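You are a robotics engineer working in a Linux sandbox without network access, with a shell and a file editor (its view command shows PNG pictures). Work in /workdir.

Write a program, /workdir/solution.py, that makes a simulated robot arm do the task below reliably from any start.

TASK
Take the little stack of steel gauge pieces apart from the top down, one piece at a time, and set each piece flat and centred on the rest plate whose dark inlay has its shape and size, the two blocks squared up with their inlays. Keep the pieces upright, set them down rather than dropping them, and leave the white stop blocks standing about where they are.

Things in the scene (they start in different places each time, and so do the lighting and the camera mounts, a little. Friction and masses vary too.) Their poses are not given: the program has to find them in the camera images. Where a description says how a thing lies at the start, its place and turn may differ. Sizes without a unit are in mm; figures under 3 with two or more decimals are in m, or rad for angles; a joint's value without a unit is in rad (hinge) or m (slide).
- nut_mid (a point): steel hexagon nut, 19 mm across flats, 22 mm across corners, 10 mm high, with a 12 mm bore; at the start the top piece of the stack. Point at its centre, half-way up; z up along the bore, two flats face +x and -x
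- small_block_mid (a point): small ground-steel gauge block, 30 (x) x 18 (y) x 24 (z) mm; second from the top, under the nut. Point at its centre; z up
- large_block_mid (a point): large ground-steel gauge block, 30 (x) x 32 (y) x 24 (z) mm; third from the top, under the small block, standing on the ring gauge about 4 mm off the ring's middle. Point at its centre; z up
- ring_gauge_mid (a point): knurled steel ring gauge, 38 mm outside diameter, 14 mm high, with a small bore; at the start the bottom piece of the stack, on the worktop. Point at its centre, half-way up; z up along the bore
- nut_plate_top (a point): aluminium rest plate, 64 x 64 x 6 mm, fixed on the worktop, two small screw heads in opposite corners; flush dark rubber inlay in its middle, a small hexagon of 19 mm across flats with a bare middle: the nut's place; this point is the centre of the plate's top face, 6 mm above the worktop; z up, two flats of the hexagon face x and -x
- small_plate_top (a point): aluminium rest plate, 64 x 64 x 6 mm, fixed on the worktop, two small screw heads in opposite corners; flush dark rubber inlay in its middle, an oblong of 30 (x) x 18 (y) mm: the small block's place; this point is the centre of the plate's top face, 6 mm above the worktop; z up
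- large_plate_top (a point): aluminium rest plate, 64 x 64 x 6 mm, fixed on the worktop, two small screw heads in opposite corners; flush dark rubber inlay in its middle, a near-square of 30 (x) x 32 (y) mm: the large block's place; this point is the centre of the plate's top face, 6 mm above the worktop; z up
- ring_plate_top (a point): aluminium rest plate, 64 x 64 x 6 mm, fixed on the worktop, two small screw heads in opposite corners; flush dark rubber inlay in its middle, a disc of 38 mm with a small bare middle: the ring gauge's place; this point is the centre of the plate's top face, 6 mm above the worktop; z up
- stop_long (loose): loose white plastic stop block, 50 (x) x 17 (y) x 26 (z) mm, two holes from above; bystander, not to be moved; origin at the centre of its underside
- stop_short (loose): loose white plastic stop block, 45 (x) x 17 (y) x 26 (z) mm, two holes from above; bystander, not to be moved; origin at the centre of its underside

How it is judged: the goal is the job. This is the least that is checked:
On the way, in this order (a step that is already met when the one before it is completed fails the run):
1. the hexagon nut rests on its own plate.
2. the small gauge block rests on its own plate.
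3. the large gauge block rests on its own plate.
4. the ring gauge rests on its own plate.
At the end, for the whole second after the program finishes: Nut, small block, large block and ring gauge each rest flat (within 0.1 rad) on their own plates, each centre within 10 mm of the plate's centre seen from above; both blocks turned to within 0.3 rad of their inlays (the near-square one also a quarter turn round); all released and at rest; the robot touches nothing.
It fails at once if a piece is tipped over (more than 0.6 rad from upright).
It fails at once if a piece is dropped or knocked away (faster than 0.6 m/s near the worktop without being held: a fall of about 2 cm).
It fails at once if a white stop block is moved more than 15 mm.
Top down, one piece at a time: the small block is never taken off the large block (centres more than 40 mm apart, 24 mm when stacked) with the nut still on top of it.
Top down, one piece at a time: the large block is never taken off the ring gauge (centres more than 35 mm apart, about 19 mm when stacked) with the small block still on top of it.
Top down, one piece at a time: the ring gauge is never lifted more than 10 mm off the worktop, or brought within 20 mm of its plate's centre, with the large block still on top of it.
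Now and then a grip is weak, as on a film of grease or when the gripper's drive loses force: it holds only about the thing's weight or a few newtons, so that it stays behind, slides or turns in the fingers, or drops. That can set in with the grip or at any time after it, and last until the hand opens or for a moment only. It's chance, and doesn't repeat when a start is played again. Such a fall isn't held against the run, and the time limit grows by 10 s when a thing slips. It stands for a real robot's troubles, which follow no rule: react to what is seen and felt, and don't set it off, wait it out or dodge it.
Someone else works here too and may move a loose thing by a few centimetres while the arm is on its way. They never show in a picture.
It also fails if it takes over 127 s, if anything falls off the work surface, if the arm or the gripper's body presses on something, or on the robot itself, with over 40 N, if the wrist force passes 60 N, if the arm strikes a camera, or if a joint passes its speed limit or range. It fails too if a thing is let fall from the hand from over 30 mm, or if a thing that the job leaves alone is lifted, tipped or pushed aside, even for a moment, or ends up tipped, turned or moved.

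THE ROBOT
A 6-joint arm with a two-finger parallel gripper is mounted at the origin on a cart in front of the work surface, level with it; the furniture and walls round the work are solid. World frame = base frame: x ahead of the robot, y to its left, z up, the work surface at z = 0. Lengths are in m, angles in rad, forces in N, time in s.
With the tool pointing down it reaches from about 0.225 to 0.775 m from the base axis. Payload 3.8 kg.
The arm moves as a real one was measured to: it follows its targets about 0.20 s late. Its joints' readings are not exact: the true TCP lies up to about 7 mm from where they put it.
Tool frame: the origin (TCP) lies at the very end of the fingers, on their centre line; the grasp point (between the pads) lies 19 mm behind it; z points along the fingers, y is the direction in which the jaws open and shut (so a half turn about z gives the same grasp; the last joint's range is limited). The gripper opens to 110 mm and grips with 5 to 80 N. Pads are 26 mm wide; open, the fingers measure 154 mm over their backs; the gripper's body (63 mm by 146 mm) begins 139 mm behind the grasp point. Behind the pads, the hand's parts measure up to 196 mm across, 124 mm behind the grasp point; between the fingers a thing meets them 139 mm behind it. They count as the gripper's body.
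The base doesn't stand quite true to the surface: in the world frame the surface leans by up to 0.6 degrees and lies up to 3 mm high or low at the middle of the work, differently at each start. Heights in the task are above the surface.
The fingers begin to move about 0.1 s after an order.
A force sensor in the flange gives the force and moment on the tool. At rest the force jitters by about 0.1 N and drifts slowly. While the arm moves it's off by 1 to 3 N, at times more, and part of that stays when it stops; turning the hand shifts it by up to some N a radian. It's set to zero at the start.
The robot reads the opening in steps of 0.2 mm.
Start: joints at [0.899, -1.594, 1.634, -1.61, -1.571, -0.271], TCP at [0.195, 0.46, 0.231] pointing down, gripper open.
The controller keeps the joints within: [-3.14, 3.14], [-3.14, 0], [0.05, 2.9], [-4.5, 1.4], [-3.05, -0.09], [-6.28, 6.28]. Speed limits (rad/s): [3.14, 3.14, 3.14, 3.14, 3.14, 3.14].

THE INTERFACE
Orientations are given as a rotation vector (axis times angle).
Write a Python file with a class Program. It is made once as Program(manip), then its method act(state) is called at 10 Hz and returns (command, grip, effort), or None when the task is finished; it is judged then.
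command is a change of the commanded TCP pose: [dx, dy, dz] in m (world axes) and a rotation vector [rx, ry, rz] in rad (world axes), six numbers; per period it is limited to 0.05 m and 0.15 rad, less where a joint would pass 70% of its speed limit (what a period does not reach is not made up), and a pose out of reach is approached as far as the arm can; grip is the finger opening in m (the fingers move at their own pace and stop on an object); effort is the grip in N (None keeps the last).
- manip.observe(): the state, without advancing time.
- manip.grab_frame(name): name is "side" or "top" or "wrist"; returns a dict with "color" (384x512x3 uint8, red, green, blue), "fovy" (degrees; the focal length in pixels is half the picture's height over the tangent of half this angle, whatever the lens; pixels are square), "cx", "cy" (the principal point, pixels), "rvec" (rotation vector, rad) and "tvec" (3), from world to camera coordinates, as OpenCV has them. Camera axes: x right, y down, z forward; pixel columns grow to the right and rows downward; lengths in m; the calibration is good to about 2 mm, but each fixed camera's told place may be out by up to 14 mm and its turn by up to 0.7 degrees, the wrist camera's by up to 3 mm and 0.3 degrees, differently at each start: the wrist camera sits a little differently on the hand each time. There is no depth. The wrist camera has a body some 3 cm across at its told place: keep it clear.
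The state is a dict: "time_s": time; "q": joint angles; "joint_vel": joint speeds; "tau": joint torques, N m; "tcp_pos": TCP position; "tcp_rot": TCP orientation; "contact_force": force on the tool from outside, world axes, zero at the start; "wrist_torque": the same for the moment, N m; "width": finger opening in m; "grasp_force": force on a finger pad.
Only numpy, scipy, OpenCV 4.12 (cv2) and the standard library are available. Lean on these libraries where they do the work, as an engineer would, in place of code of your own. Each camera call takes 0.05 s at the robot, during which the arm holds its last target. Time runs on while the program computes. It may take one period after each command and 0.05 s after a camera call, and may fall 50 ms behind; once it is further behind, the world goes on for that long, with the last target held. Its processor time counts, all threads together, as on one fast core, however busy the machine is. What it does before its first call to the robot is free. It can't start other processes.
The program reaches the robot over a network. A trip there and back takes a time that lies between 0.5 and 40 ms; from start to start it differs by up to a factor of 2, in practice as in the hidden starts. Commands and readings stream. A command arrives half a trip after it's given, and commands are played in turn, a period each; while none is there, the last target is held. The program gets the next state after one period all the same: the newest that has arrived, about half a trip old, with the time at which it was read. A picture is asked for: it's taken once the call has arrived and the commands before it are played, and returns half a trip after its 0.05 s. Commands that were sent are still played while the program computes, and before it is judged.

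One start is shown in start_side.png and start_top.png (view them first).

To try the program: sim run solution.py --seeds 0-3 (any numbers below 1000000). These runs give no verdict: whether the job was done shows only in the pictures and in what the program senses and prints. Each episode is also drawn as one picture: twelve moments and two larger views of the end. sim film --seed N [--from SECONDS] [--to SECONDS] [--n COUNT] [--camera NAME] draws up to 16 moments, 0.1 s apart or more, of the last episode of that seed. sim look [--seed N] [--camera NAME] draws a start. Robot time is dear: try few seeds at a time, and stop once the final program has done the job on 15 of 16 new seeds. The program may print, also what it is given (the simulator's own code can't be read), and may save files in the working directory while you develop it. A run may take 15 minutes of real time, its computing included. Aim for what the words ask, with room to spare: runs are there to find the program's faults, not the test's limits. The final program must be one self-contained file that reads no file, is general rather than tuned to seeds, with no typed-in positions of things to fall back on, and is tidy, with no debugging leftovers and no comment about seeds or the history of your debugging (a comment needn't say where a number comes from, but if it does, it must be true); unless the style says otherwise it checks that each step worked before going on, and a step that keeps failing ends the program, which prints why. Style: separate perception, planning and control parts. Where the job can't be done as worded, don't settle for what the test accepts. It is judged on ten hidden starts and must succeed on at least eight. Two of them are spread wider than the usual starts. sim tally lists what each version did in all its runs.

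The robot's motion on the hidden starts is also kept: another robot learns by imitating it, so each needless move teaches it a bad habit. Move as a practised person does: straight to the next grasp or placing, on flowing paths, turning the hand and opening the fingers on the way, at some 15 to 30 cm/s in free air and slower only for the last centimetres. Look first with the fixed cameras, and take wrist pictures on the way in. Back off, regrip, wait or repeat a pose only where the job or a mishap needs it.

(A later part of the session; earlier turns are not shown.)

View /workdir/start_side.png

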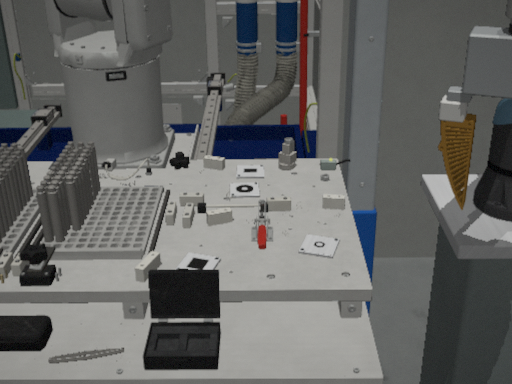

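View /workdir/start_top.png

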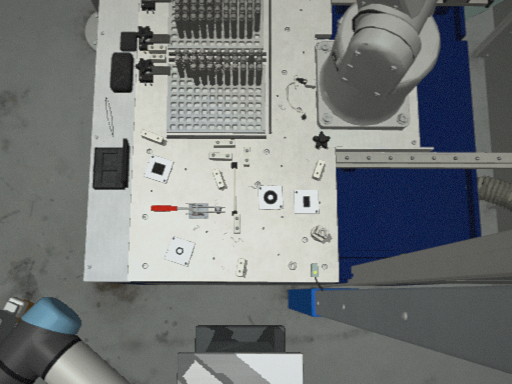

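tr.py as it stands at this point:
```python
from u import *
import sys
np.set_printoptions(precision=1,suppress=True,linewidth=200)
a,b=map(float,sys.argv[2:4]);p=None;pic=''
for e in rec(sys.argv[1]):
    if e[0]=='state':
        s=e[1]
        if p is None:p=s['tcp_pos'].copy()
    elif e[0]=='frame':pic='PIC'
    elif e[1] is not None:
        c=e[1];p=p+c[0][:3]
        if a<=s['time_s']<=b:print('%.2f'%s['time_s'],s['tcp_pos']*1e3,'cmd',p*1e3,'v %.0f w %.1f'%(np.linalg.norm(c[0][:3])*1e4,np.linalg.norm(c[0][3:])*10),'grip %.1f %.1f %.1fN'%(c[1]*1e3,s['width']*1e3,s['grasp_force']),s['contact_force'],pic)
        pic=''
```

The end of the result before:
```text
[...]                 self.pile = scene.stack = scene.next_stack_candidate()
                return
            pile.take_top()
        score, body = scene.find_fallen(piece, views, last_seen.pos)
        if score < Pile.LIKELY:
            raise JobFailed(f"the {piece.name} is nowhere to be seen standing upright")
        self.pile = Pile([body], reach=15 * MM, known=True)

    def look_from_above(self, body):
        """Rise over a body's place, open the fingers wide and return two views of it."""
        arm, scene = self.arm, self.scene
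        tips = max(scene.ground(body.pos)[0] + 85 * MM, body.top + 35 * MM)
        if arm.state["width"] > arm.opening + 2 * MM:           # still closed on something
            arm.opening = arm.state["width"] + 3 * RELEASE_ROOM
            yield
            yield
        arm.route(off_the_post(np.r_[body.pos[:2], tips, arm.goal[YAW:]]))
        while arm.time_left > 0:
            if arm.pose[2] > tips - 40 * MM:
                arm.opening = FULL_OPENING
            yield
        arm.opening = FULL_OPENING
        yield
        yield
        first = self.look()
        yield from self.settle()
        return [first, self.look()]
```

```bash
cd /workdir; sim run solution.py --seeds 200-207; cat > mos.py <<'E'
import cv2,glob,sys,os,numpy as np
ims=[]
for s in sys.argv[1:]:
    f=max(glob.glob('pics/film_*_%s.png'%s),key=os.path.getmtime);im=cv2.imread(f)
    t=cv2.resize(im[675+110:675+370,600+100:600+470],None,fx=1.73,fy=1.73,interpolation=cv2.INTER_CUBIC)[:450,:640];w=im[675:1125,120:480]
    x=np.hstack([t,w]).copy();cv2.putText(x,s,(5,30),0,1,(0,0,255),2);ims.append(x)
cv2.imwrite('w.png',np.vstack([np.hstack(ims[i:i+2]) for i in range(0,len(ims),2)]))
E
python3 mos.py $(seq 200 207)
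```

View /workdir/w.png

```text
seed 200: ran (31.52 s, 0.88 s of it while the program computed)
  peaks (forces smoothed over 0.04 s; joint_speed as a share of its limit): {'wrist_N': 23.43, 'joint_speed': 0.35}
  printed:
    All four pieces are on their plates.
seed 201: ran (28.52 s, 0.83 s of it while the program computed)
  peaks (forces smoothed over 0.04 s; joint_speed as a share of its limit): {'wrist_N': 12.63, 'joint_speed': 0.42}
  printed:
    All four pieces are on their plates.
seed 202: ran (34.53 s, 0.94 s of it while the program computed)
  peaks (forces smoothed over 0.04 s; joint_speed as a share of its limit): {'wrist_N': 19.53, 'joint_speed': 0.19}
  printed:
    5.2 s, nut: the grip gave way, so it was put back.
    28.2 s, ring gauge: the grip is weak.
    All four pieces are on their plates.
seed 203: ran (32.68 s, 0.9 s of it while the program computed)
  peaks (forces smoothed over 0.04 s; joint_speed as a share of its limit): {'wrist_N': 16.88, 'joint_speed': 0.38}
  printed:
    25.5 s, ring gauge: it slipped out of the fingers.
    All four pieces are on their plates.
seed 204: ran (33.54 s, 0.86 s of it while the program computed)
  peaks (forces smoothed over 0.04 s; joint_speed as a share of its limit): {'wrist_N': 17.47, 'joint_speed': 0.37}
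  printed:
    20.1 s, large block: the grip gave way, so it was put back.
    All four pieces are on their plates.
seed 205: ran (31.25 s, 0.87 s of it while the program computed)
  peaks (forces smoothed over 0.04 s; joint_speed as a share of its limit): {'wrist_N': 22.37, 'joint_speed': 0.4}
  printed:
    All four pieces are on their plates.
seed 206: ran (31.27 s, 0.88 s of it while the program computed)
  peaks (forces smoothed over 0.04 s; joint_speed as a share of its limit): {'wrist_N': 12.22, 'joint_speed': 0.5}
  printed:
    All four pieces are on their plates.
seed 207: ran (30.72 s, 0.93 s of it while the program computed)
  peaks (forces smoothed over 0.04 s; joint_speed as a share of its limit): {'wrist_N': 12.35, 'joint_speed': 0.39}
  printed:
    All four pieces are on their plates.
seed 200 drawn, picture: /workdir/pics/film_143_200.png
seed 201 drawn, picture: /workdir/pics/film_143_201.png
seed 202 drawn, picture: /workdir/pics/film_143_202.png
seed 203 drawn, picture: /workdir/pics/film_143_203.png
seed 204 drawn, picture: /workdir/pics/film_143_204.png
seed 205 drawn, picture: /workdir/pics/film_143_205.png
seed 206 drawn, picture: /workdir/pics/film_143_206.png
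seed 207 drawn, picture: /workdir/pics/film_143_207.png
8 run
```

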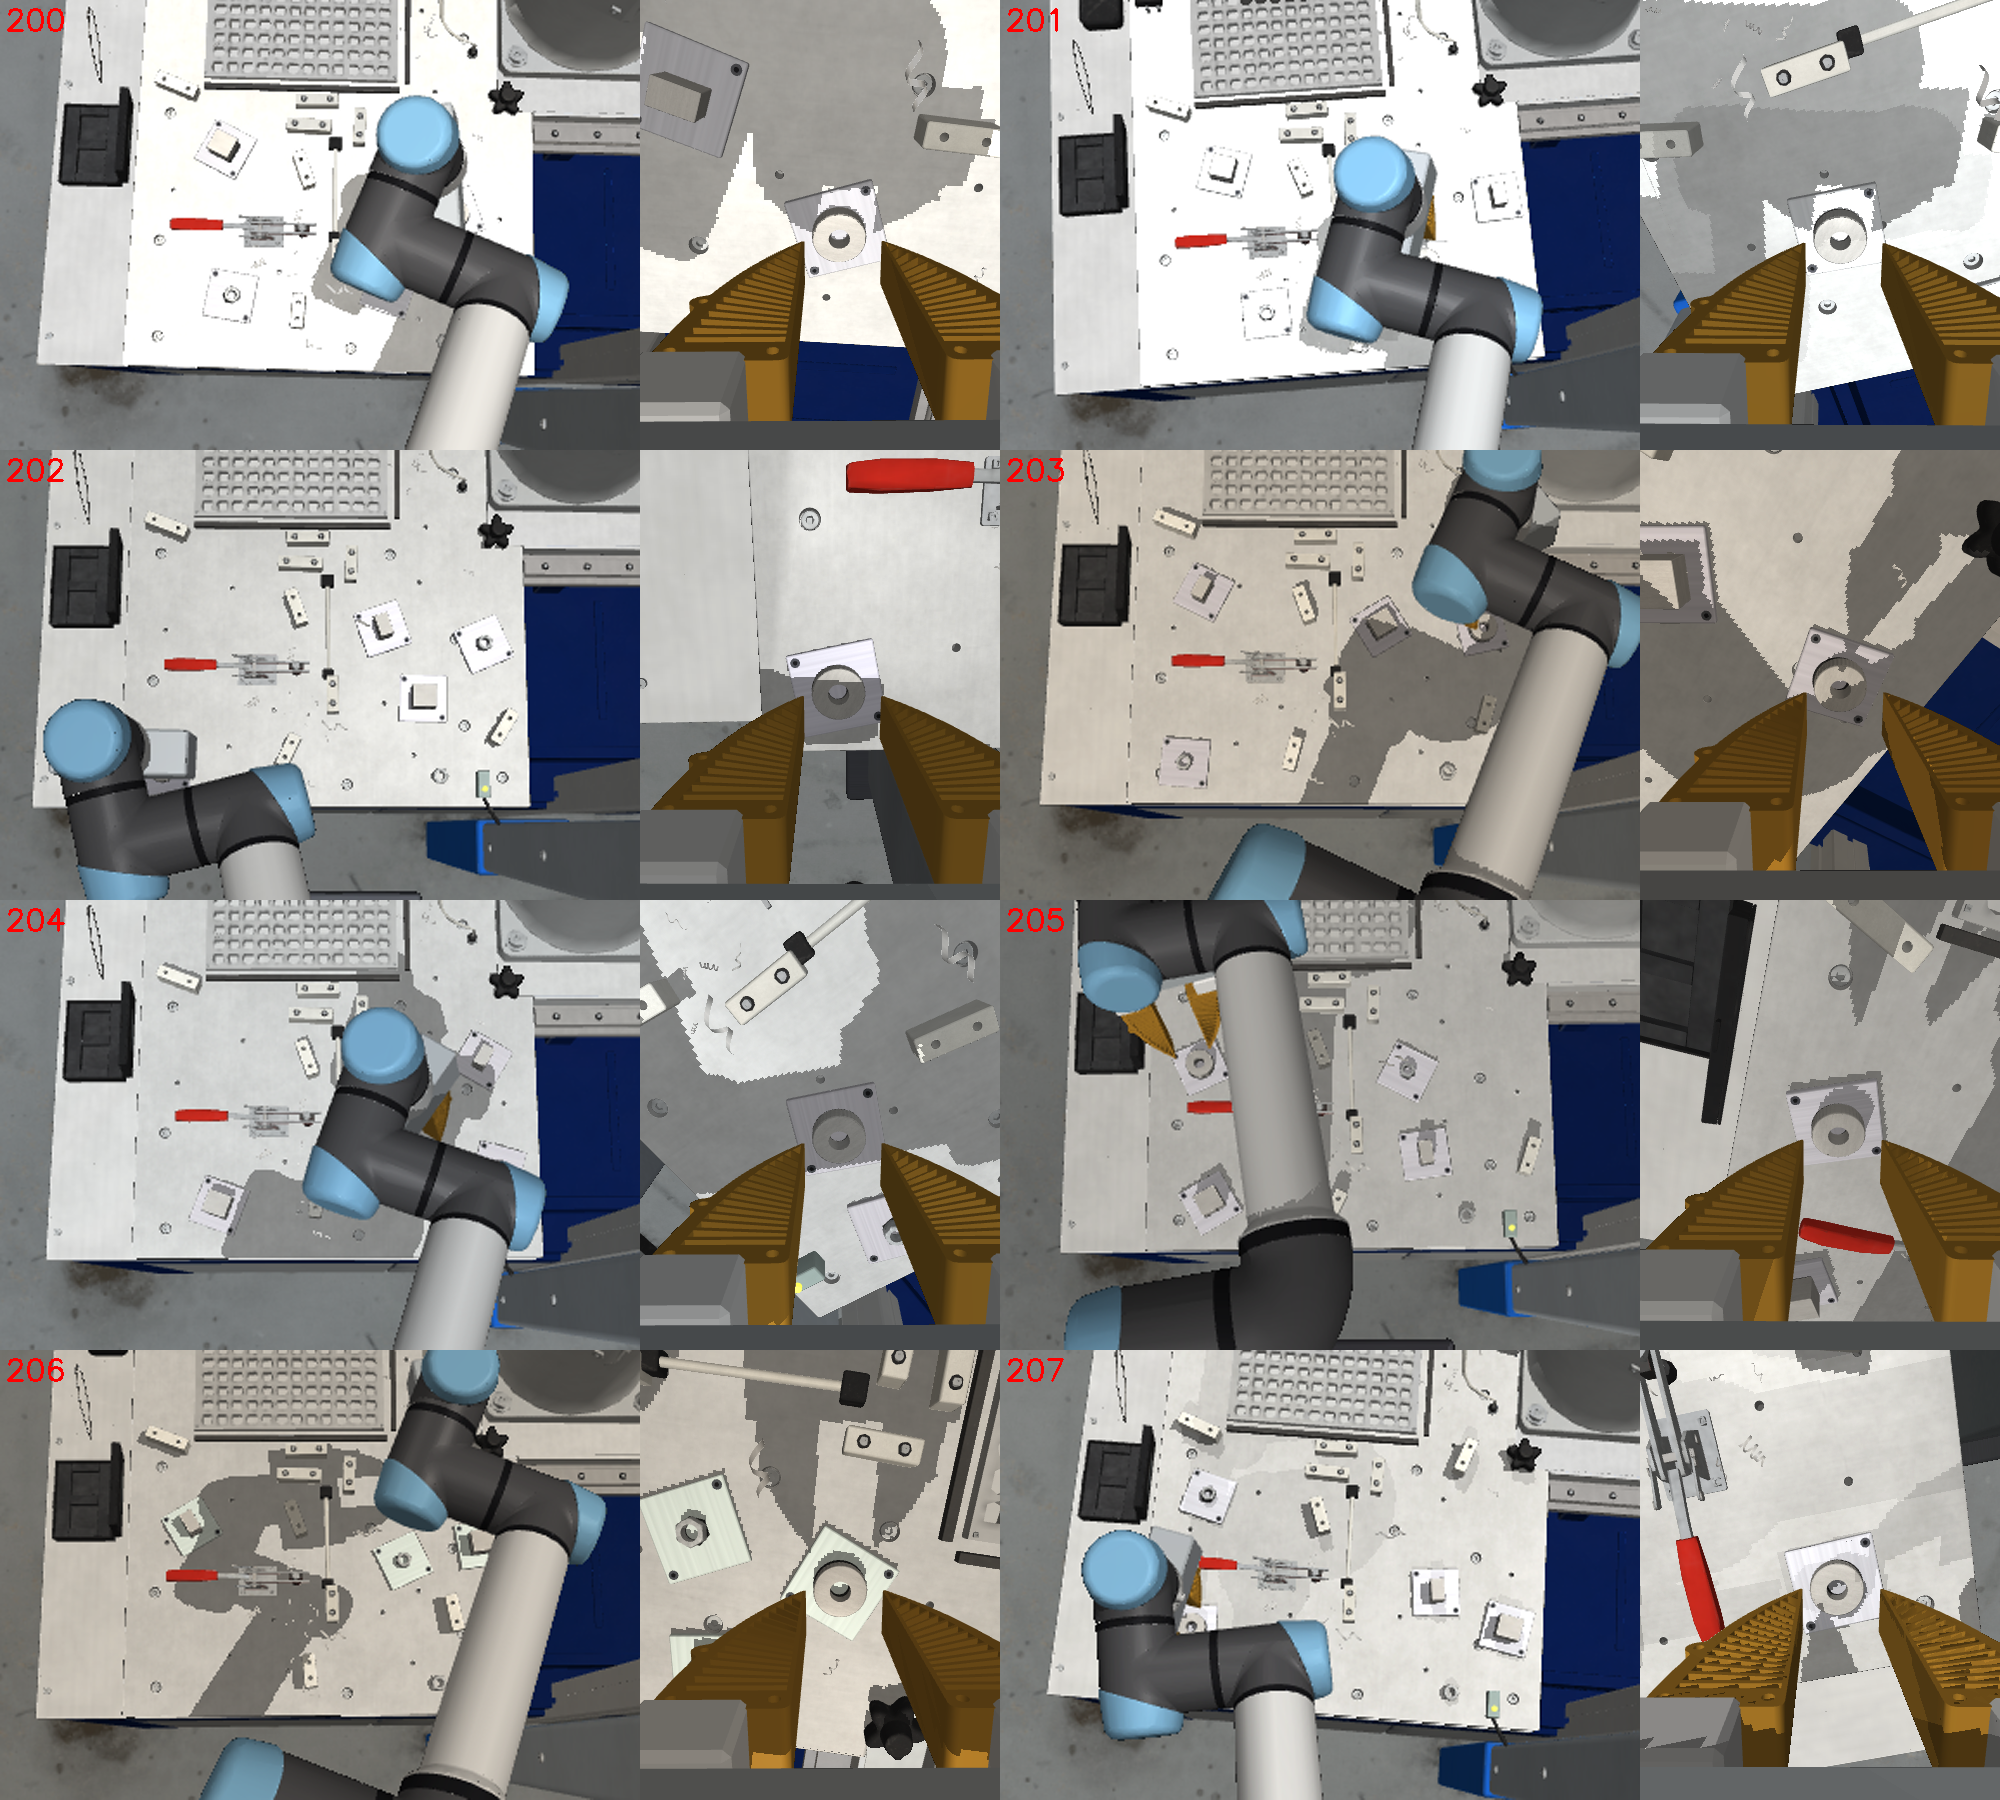

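```bash
cd /workdir; python3 tr.py _4184 23.7 26.2; echo; python3 tr.py _3250 24.5 25.8; echo; python3 tr.py _3250 27.5 28.8
```

```text
23.73 [ 525.2 -106.4   24.7] cmd [ 525.2 -106.4   12.8] v 9 w 0.0 grip 53.9 53.9 0.0N [-0.2  0.7 -0.6] 
23.82 [ 525.2 -106.4   18.8] cmd [ 525.2 -106.4   12.8] v 0 w 0.0 grip 53.9 53.9 0.0N [-0.4 -0.2 -0. ] 
23.93 [ 525.1 -106.4   15.3] cmd [ 525.2 -106.4   12.8] v 0 w 0.0 grip 41.9 53.9 0.0N [-0.  -0.3 -0.6] 
24.02 [ 525.1 -106.4   13.8] cmd [ 525.2 -106.4   12.8] v 0 w 0.0 grip 34.9 53.9 0.0N [-0.3 -0.  -0.3] 
24.12 [ 525.2 -106.4   13.2] cmd [ 525.2 -106.4   12.8] v 0 w 0.0 grip 27.9 43.8 0.0N [ 0.1 -0.3 -0.7] 
24.23 [ 525.2 -106.4   12.9] cmd [ 525.2 -106.4   12.8] v 0 w 0.0 grip 27.9 36.1 0.7N [ 0.2 -0.  -0.2] 
24.32 [ 525.2 -106.4   12.9] cmd [ 525.2 -106.4   12.8] v 0 w 0.0 grip 27.9 34.3 9.3N [0.  0.6 1.1] 
24.43 [ 525.2 -106.4   12.9] cmd [ 525.2 -106.4   12.8] v 0 w 0.0 grip 27.9 34.1 5.1N [0.1 0.2 0.5] 
24.52 [ 525.2 -106.4   12.9] cmd [ 525.2 -106.4   12.8] v 0 w 0.0 grip 27.9 35.2 2.2N [ 0.4 -0.1 -0. ] 
24.62 [ 525.2 -106.4   12.8] cmd [ 525.2 -106.4   12.8] v 0 w 0.0 grip 27.9 35.2 2.2N [ 0.4 -0.4 -0.4] 
24.73 [ 525.2 -106.4   12.8] cmd [ 525.2 -106.4   12.8] v 0 w 0.0 grip 51.2 35.2 2.2N [ 0.3 -0.1 -0.2] 
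24.82 [ 525.2 -106.4   12.8] cmd [ 525.2 -106.4   12.8] v 0 w 0.0 grip 51.2 35.2 2.2N [ 0.1  0.  -0.1] 
24.93 [ 525.2 -106.4   12.8] cmd [ 525.2 -106.4   12.8] v 0 w 0.0 grip 51.2 48.4 0.0N [ 0.6 -0.1 -0.2] 
25.02 [ 525.2 -106.4   12.8] cmd [ 525.2 -106.4   12.8] v 0 w 0.0 grip 41.9 50.8 0.0N [ 0.4 -0.3 -0.2] 
25.12 [ 525.2 -106.4   12.8] cmd [ 525.2 -106.4   12.8] v 0 w 0.0 grip 34.9 51.3 0.0N [ 0.4  0.2 -0.2] 
25.23 [ 525.2 -106.4   12.8] cmd [ 525.2 -106.4   12.8] v 0 w 0.0 grip 27.9 43.3 0.0N [ 0.1  0.2 -0.2] 
25.32 [ 525.2 -106.4   12.8] cmd [ 525.2 -106.4   12.8] v 0 w 0.0 grip 27.9 36.1 0.8N [ 0.3 -0.3 -0. ] 
25.43 [ 525.2 -106.4   12.8] cmd [ 525.2 -106.4   12.8] v 0 w 0.0 grip 27.9 33.2 9.3N [ 0.3 -0.2  0. ] 
25.52 [ 525.2 -106.4   12.9] cmd [ 525.2 -106.4   14.1] v 13 w 0.0 grip 27.9 33.2 9.3N [ 0.5 -0.5  0.1] 
25.62 [ 525.2 -106.4   12.9] cmd [ 525.2 -106.4   21.4] v 74 w 0.0 grip 27.9 33.2 9.2N [ 0.5 -0.4 -0.8] 
25.73 [ 525.  -106.3   13.5] cmd [ 525.2 -106.4   35.5] v 141 w 0.0 grip 27.9 33.2 9.6N [-0.1 -0.5 -1.8] 
25.82 [ 525.  -106.3   17.3] cmd [ 525.2 -106.3   50.8] v 152 w 0.0 grip 27.9 33.2 9.6N [ 0.4 -0.1 -2.8] 
25.93 [ 525.  -106.3   25.9] cmd [ 524.1 -103.7   60.6] v 102 w 0.0 grip 27.9 33.2 9.6N [-0.3 -0.  -1.5] 
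26.02 [ 525.2 -106.2   38. ] cmd [520.7 -95.   63.3] v 98 w 0.0 grip 27.9 33.2 9.6N [-0.2 -1.3 -1.5] 
26.12 [ 524.9 -105.    49.6] cmd [514.2 -78.6  63.4] v 176 w 0.0 grip 27.9 33.2 9.6N [ 0.9 -0.7 -0.5] 

24.52 [ 625.1 -126.7   23.8] cmd [ 625.1 -126.7   17.9] v 0 w 0.0 grip 54.0 53.9 0.0N [-1.  -3.  -1.1] 
24.62 [ 625.  -126.7   20.4] cmd [ 625.1 -126.7   17.9] v 0 w 0.0 grip 42.0 53.9 0.0N [-0.7 -1.5 -0.8] 
24.72 [ 625.1 -126.7   18.9] cmd [ 625.1 -126.7   17.9] v 0 w 0.0 grip 35.0 53.9 0.0N [-1.1 -1.5 -0.5] 
24.82 [ 625.1 -126.7   18.3] cmd [ 625.1 -126.7   17.9] v 0 w 0.0 grip 28.0 43.8 0.0N [-0.8 -1.4 -0.6] 
24.92 [ 625.1 -126.7   18. ] cmd [ 625.1 -126.7   17.9] v 0 w 0.0 grip 28.0 36.3 1.1N [-0.9 -1.8  0.4] 
25.02 [ 625.1 -126.7   18. ] cmd [ 625.1 -126.7   17.9] v 0 w 0.0 grip 28.0 34.8 9.0N [-1.  -1.5  1.1] 
25.12 [ 625.1 -126.7   18. ] cmd [ 625.1 -126.7   19.7] v 18 w 0.0 grip 28.0 33.4 9.0N [-0.8 -2.1  0. ] 
25.22 [ 625.1 -126.7   18. ] cmd [ 625.1 -126.7   29.2] v 96 w 0.0 grip 28.0 33.4 9.0N [-0.8 -1.9 -0.7] 
25.32 [ 625.  -126.6   19. ] cmd [ 625.1 -126.7   44.7] v 154 w 0.0 grip 28.0 33.2 9.0N [-1.  -1.9 -2.3] 
25.42 [ 625.  -126.6   23.8] cmd [ 625.1 -126.7   42.1] v 26 w 0.0 grip 28.0 30.1 4.6N [ 0.8 -2.1 -0.5] 
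25.52 [ 625.2 -126.7   33.1] cmd [ 625.1 -126.7   43.3] v 12 w 0.0 grip 28.0 28.4 0.0N [-0.3 -2.1  0.4] 
25.62 [ 625.4 -126.8   39. ] cmd [ 625.1 -126.7   50.5] v 72 w 0.0 grip 28.0 28.2 0.0N [-0.9 -2.  -1.3] 
25.72 [ 625.2 -126.7   41.8] cmd [ 625.1 -126.7   64.4] v 139 w 0.0 grip 28.0 27.9 0.0N [-1.1 -1.5 -1.4] 

27.57 [ 622.6 -127.9   18.9] cmd [ 622.6 -127.9   17.8] v 0 w 0.0 grip 34.9 53.9 0.0N [-1.4 -2.  -0.6] 
27.67 [ 622.6 -127.9   18.2] cmd [ 622.6 -127.9   17.8] v 0 w 0.0 grip 27.9 43.8 0.0N [-1.1 -2.2 -0.4] 
27.77 [ 622.6 -127.9   17.9] cmd [ 622.6 -127.9   17.8] v 0 w 0.0 grip 27.9 36.1 1.3N [-0.5 -1.7 -0.1] 
27.87 [ 622.6 -127.9   17.9] cmd [ 622.6 -127.9   17.8] v 0 w 0.0 grip 27.9 33.4 9.0N [-0.6 -2.3  0.3] 
27.97 [ 622.6 -127.9   17.9] cmd [ 622.6 -127.9   19.6] v 18 w 0.0 grip 27.9 33.4 9.0N [-1.  -1.8  0.6] 
28.07 [ 622.6 -127.9   18. ] cmd [ 622.6 -127.9   29.2] v 96 w 0.0 grip 27.9 33.4 9.0N [-0.6 -1.8 -0.2] 
28.17 [ 622.4 -127.8   18.8] cmd [ 622.6 -127.9   44.6] v 154 w 0.0 grip 27.9 33.2 9.0N [-0.1 -2.3 -2.2] 
28.27 [ 622.4 -127.8   23.6] cmd [ 621.7 -128.2   56.5] v 120 w 0.0 grip 27.9 33.2 9.0N [-1.1 -1.1 -3.8] 
28.37 [ 622.4 -127.9   33.4] cmd [ 616.4 -130.1   60. ] v 67 w 0.0 grip 27.9 33.2 9.0N [-0.1 -2.  -3.5] 
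28.47 [ 622.2 -128.1   44.9] cmd [ 603.6 -134.6   60.1] v 135 w 0.0 grip 27.9 33.2 9.0N [-1.4 -1.4 -1.8] 
28.57 [ 619.3 -129.1   53.2] cmd [ 583.6 -141.7   60.1] v 213 w 0.0 grip 27.9 33.2 9.0N [ 0.1 -0.9 -1.4] 
28.67 [ 611.7 -131.9   57.3] cmd [ 558.9 -150.4   60.1] v 261 w 0.0 grip 27.9 33.2 9.0N [-0.  -1.9 -1.2] 
28.77 [ 598.  -136.9   59.1] cmd [ 533.5 -159.4   60.1] v 270 w 0.0 grip 27.9 33.2 9.0N [ 0.2 -1.1 -1.4]
```

```bash
cd /workdir; sim run solution.py --seeds 208-215 | grep -v drawn; python3 mos.py $(seq 208 215); sim tally | tail -12
```

View /workdir/w.png

```text
seed 208: ran (28.37 s, 0.92 s of it while the program computed)
  peaks (forces smoothed over 0.04 s; joint_speed as a share of its limit): {'wrist_N': 11.68, 'joint_speed': 0.36}
  printed:
    All four pieces are on their plates.
seed 209: ran (31.16 s, 0.92 s of it while the program computed)
  peaks (forces smoothed over 0.04 s; joint_speed as a share of its limit): {'wrist_N': 17.44, 'joint_speed': 0.31}
  printed:
    All four pieces are on their plates.
seed 210: ran (29.55 s, 0.92 s of it while the program computed)
  peaks (forces smoothed over 0.04 s; joint_speed as a share of its limit): {'wrist_N': 20.38, 'joint_speed': 0.46}
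  printed:
    All four pieces are on their plates.
seed 211: ran (31.93 s, 0.9 s of it while the program computed)
  peaks (forces smoothed over 0.04 s; joint_speed as a share of its limit): {'wrist_N': 9.62, 'joint_speed': 0.53}
  printed:
    All four pieces are on their plates.
seed 212: ran (29.72 s, 0.84 s of it while the program computed)
  peaks (forces smoothed over 0.04 s; joint_speed as a share of its limit): {'wrist_N': 12.69, 'joint_speed': 0.43}
  printed:
    All four pieces are on their plates.
seed 213: ran (32.19 s, 0.81 s of it while the program computed)
  peaks (forces smoothed over 0.04 s; joint_speed as a share of its limit): {'wrist_N': 17.85, 'joint_speed': 0.35}
  printed:
    19.3 s, large block: the grip gave way, so it was put back.
    All four pieces are on their plates.
seed 214: ran (29.67 s, 0.94 s of it while the program computed)
  peaks (forces smoothed over 0.04 s; joint_speed as a share of its limit): {'wrist_N': 18.29, 'joint_speed': 0.39}
  printed:
    All four pieces are on their plates.
seed 215: ran (30.35 s, 0.85 s of it while the program computed)
  peaks (forces smoothed over 0.04 s; joint_speed as a share of its limit): {'wrist_N': 16.69, 'joint_speed': 0.56}
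  printed:
    All four pieces are on their plates.
8 run
version 1, probe.py: 76 runs, on seeds 0-35,100-139; peak wrist force 0 N, highest fall 0 mm, largest shift of a thing to be left alone 0 mm
version 2, probe2.py: 4 runs, on seeds 0,3,5,10; peak wrist force 5 N, highest fall 0 mm, largest shift of a thing to be left alone 0 mm
version 3, probe3.py: 1 runs, on seeds 5; peak wrist force 1 N, highest fall 0 mm, largest shift of a thing to be left alone 0 mm
version 4, probe4.py: 4 runs, on seeds 1-2,5,7; peak wrist force 60 N, highest fall 0 mm, largest shift of a thing to be left alone 0 mm
version 5, probe5.py: 1 runs, on seeds 1; peak wrist force 40 N, highest fall 0 mm, largest shift of a thing to be left alone 0 mm
version 6, dev.py: 12 runs, on seeds 0-8; peak wrist force 23 N, highest fall 10 mm, largest shift of a thing to be left alone 0 mm
version 7, dev.py: 4 runs, on seeds 4,7,9-10; peak wrist force 19 N, highest fall 0 mm, largest shift of a thing to be left alone 0 mm
version 8, dev.py: 12 runs, on seeds 12-23; peak wrist force 22 N, highest fall 0 mm, largest shift of a thing to be left alone 0 mm
version 9, dev2.py: 6 runs, on seeds 36-38; peak wrist force 21 N, highest fall 0 mm, largest shift of a thing to be left alone 0 mm
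version 10, dev.py: 14 runs, on seeds 40-47,103,125; peak wrist force 60 N, highest fall 0 mm, largest shift of a thing to be left alone 0 mm
version 11, dev3.py: 1 runs, on seeds 20; peak wrist force 10 N, highest fall 0 mm, largest shift of a thing to be left alone 0 mm
version 12, solution.py as it stands: 16 runs, on seeds 200-215; peak wrist force 23 N, highest fall 0 mm, largest shift of a thing to be left alone 0 mm
```

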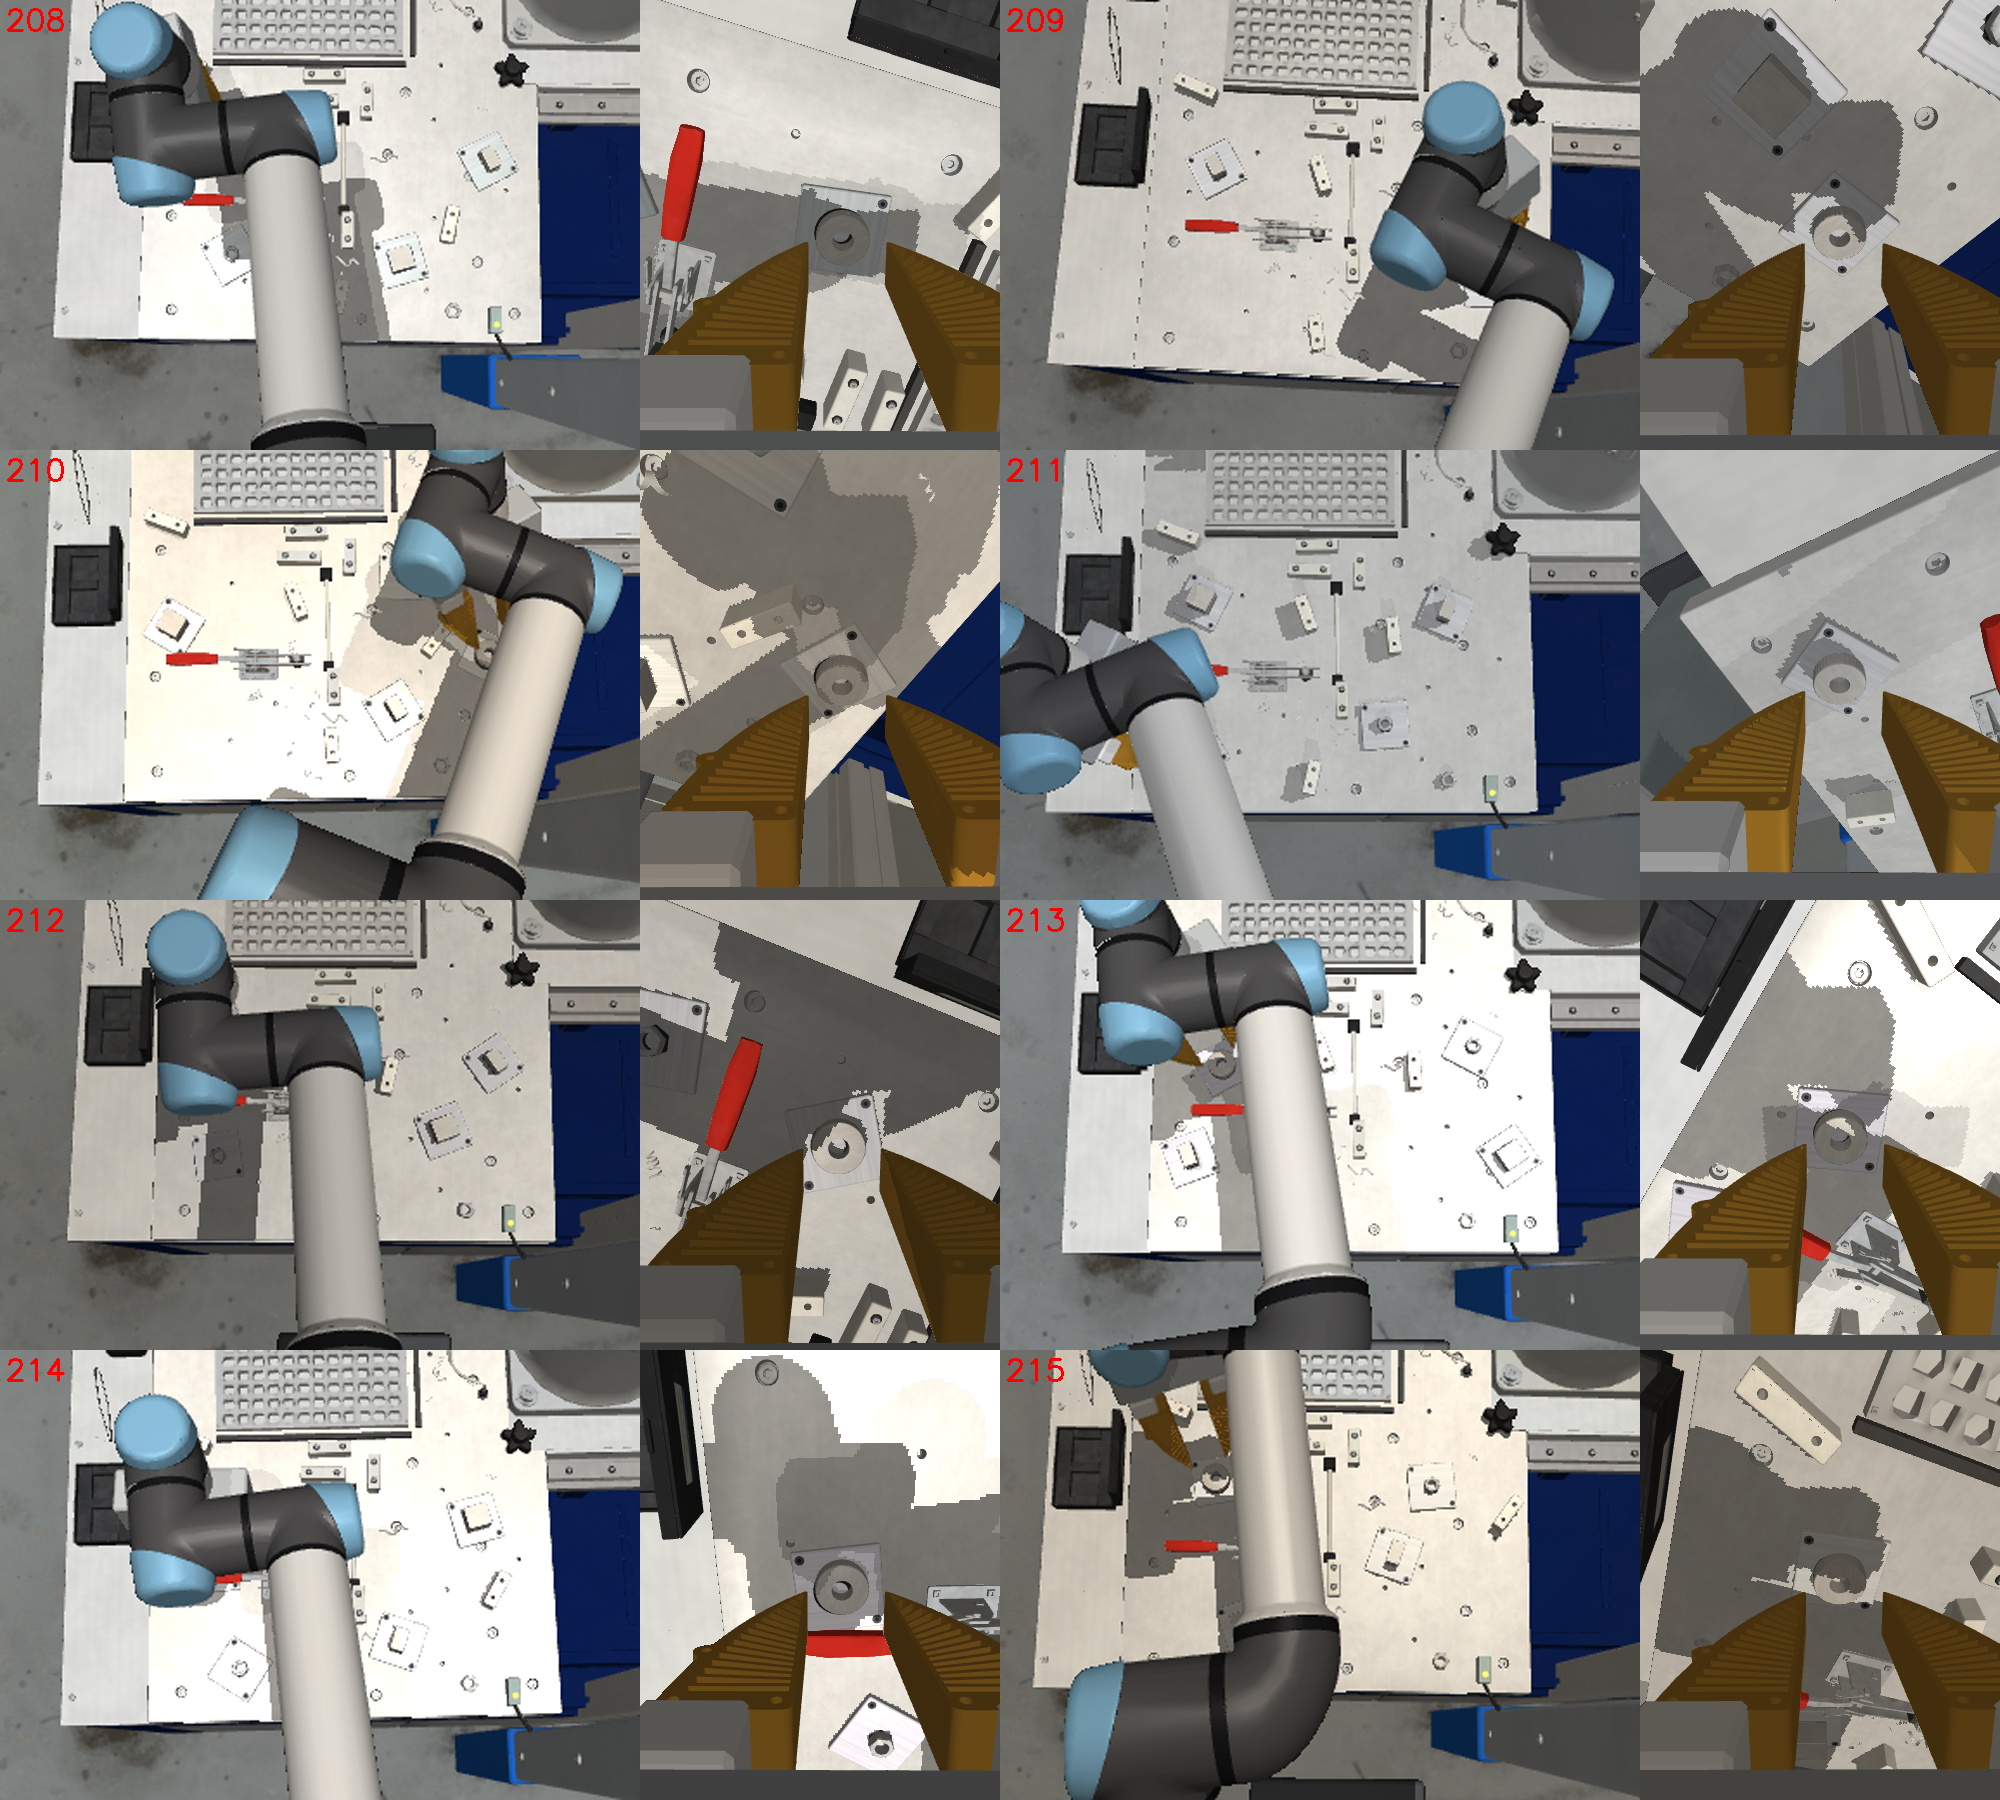

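```bash
cd /workdir; for a in "209 10 22" "210 10 22" "215 22 30"; do set -- $a; sim film --seed $1 --from $2 --to $3 --n 4 --camera top; done; python3 - <<'E'
import cv2,glob,os,numpy as np
I=[cv2.imread(max(glob.glob('/workdir/pics/part_*_%d.png'%s),key=os.path.getmtime)) for s in(209,210,215)];print([i.shape for i in I]);cv2.imwrite('/workdir/w.png',np.hstack(I) if I[0].shape[1]<1100 else np.vstack(I))
E
grep -n -i "seed\|debug\|open(" solution.py; wc -l solution.py
```

View /workdir/w.png

```text
picture: /workdir/pics/part_5_209.png
picture: /workdir/pics/part_6_210.png
picture: /workdir/pics/part_7_215.png
[(900, 1200, 3), (900, 1200, 3), (900, 1200, 3)]
1791 solution.py
```

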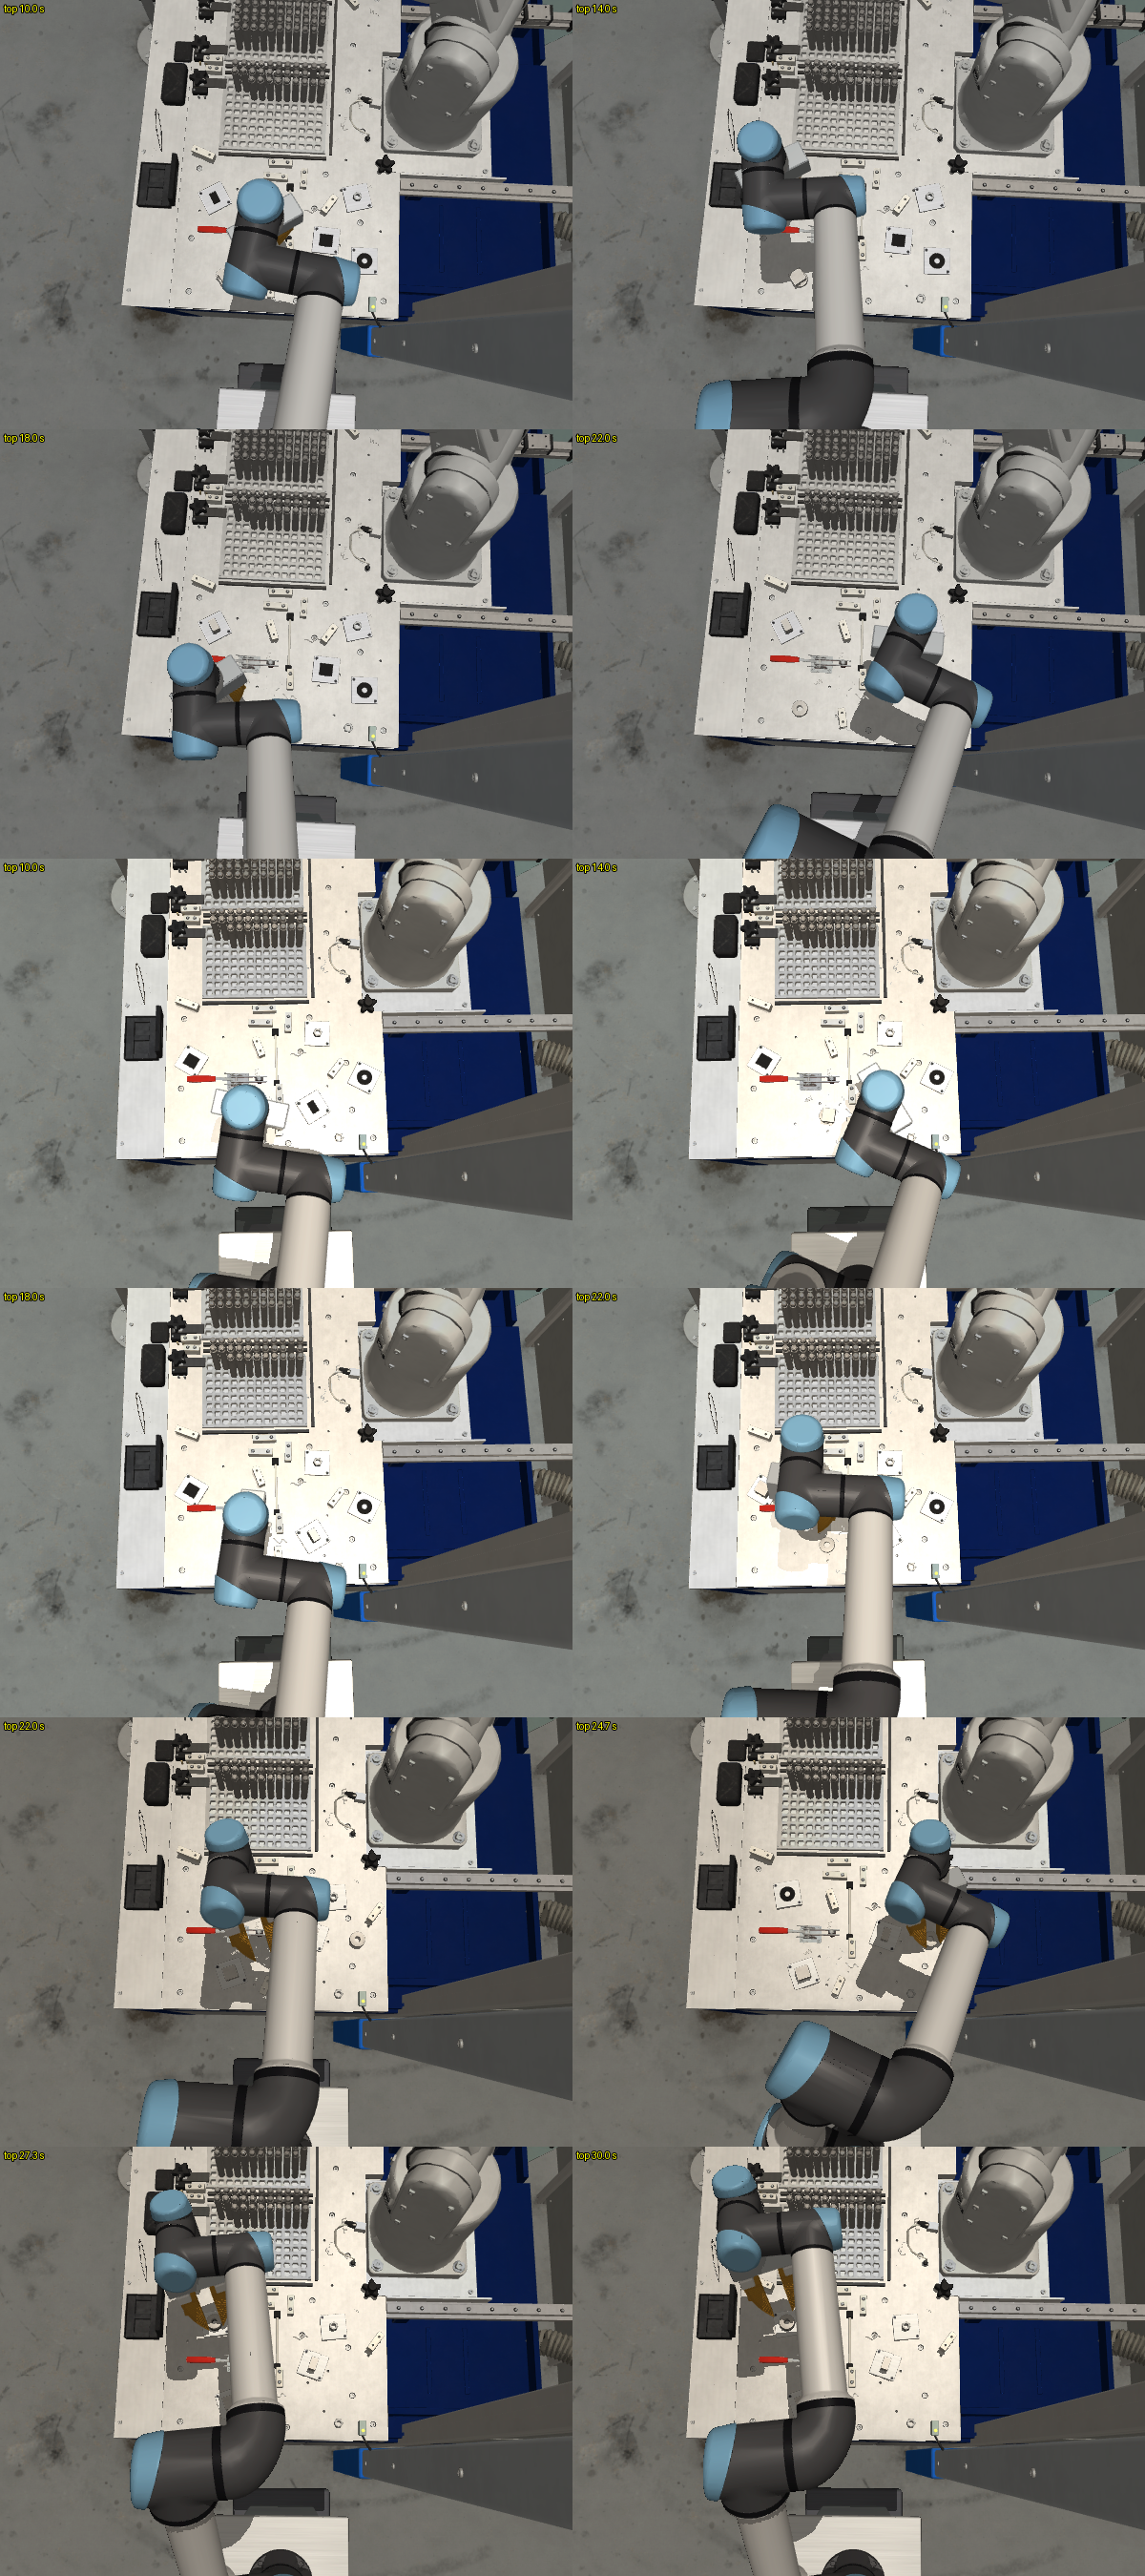

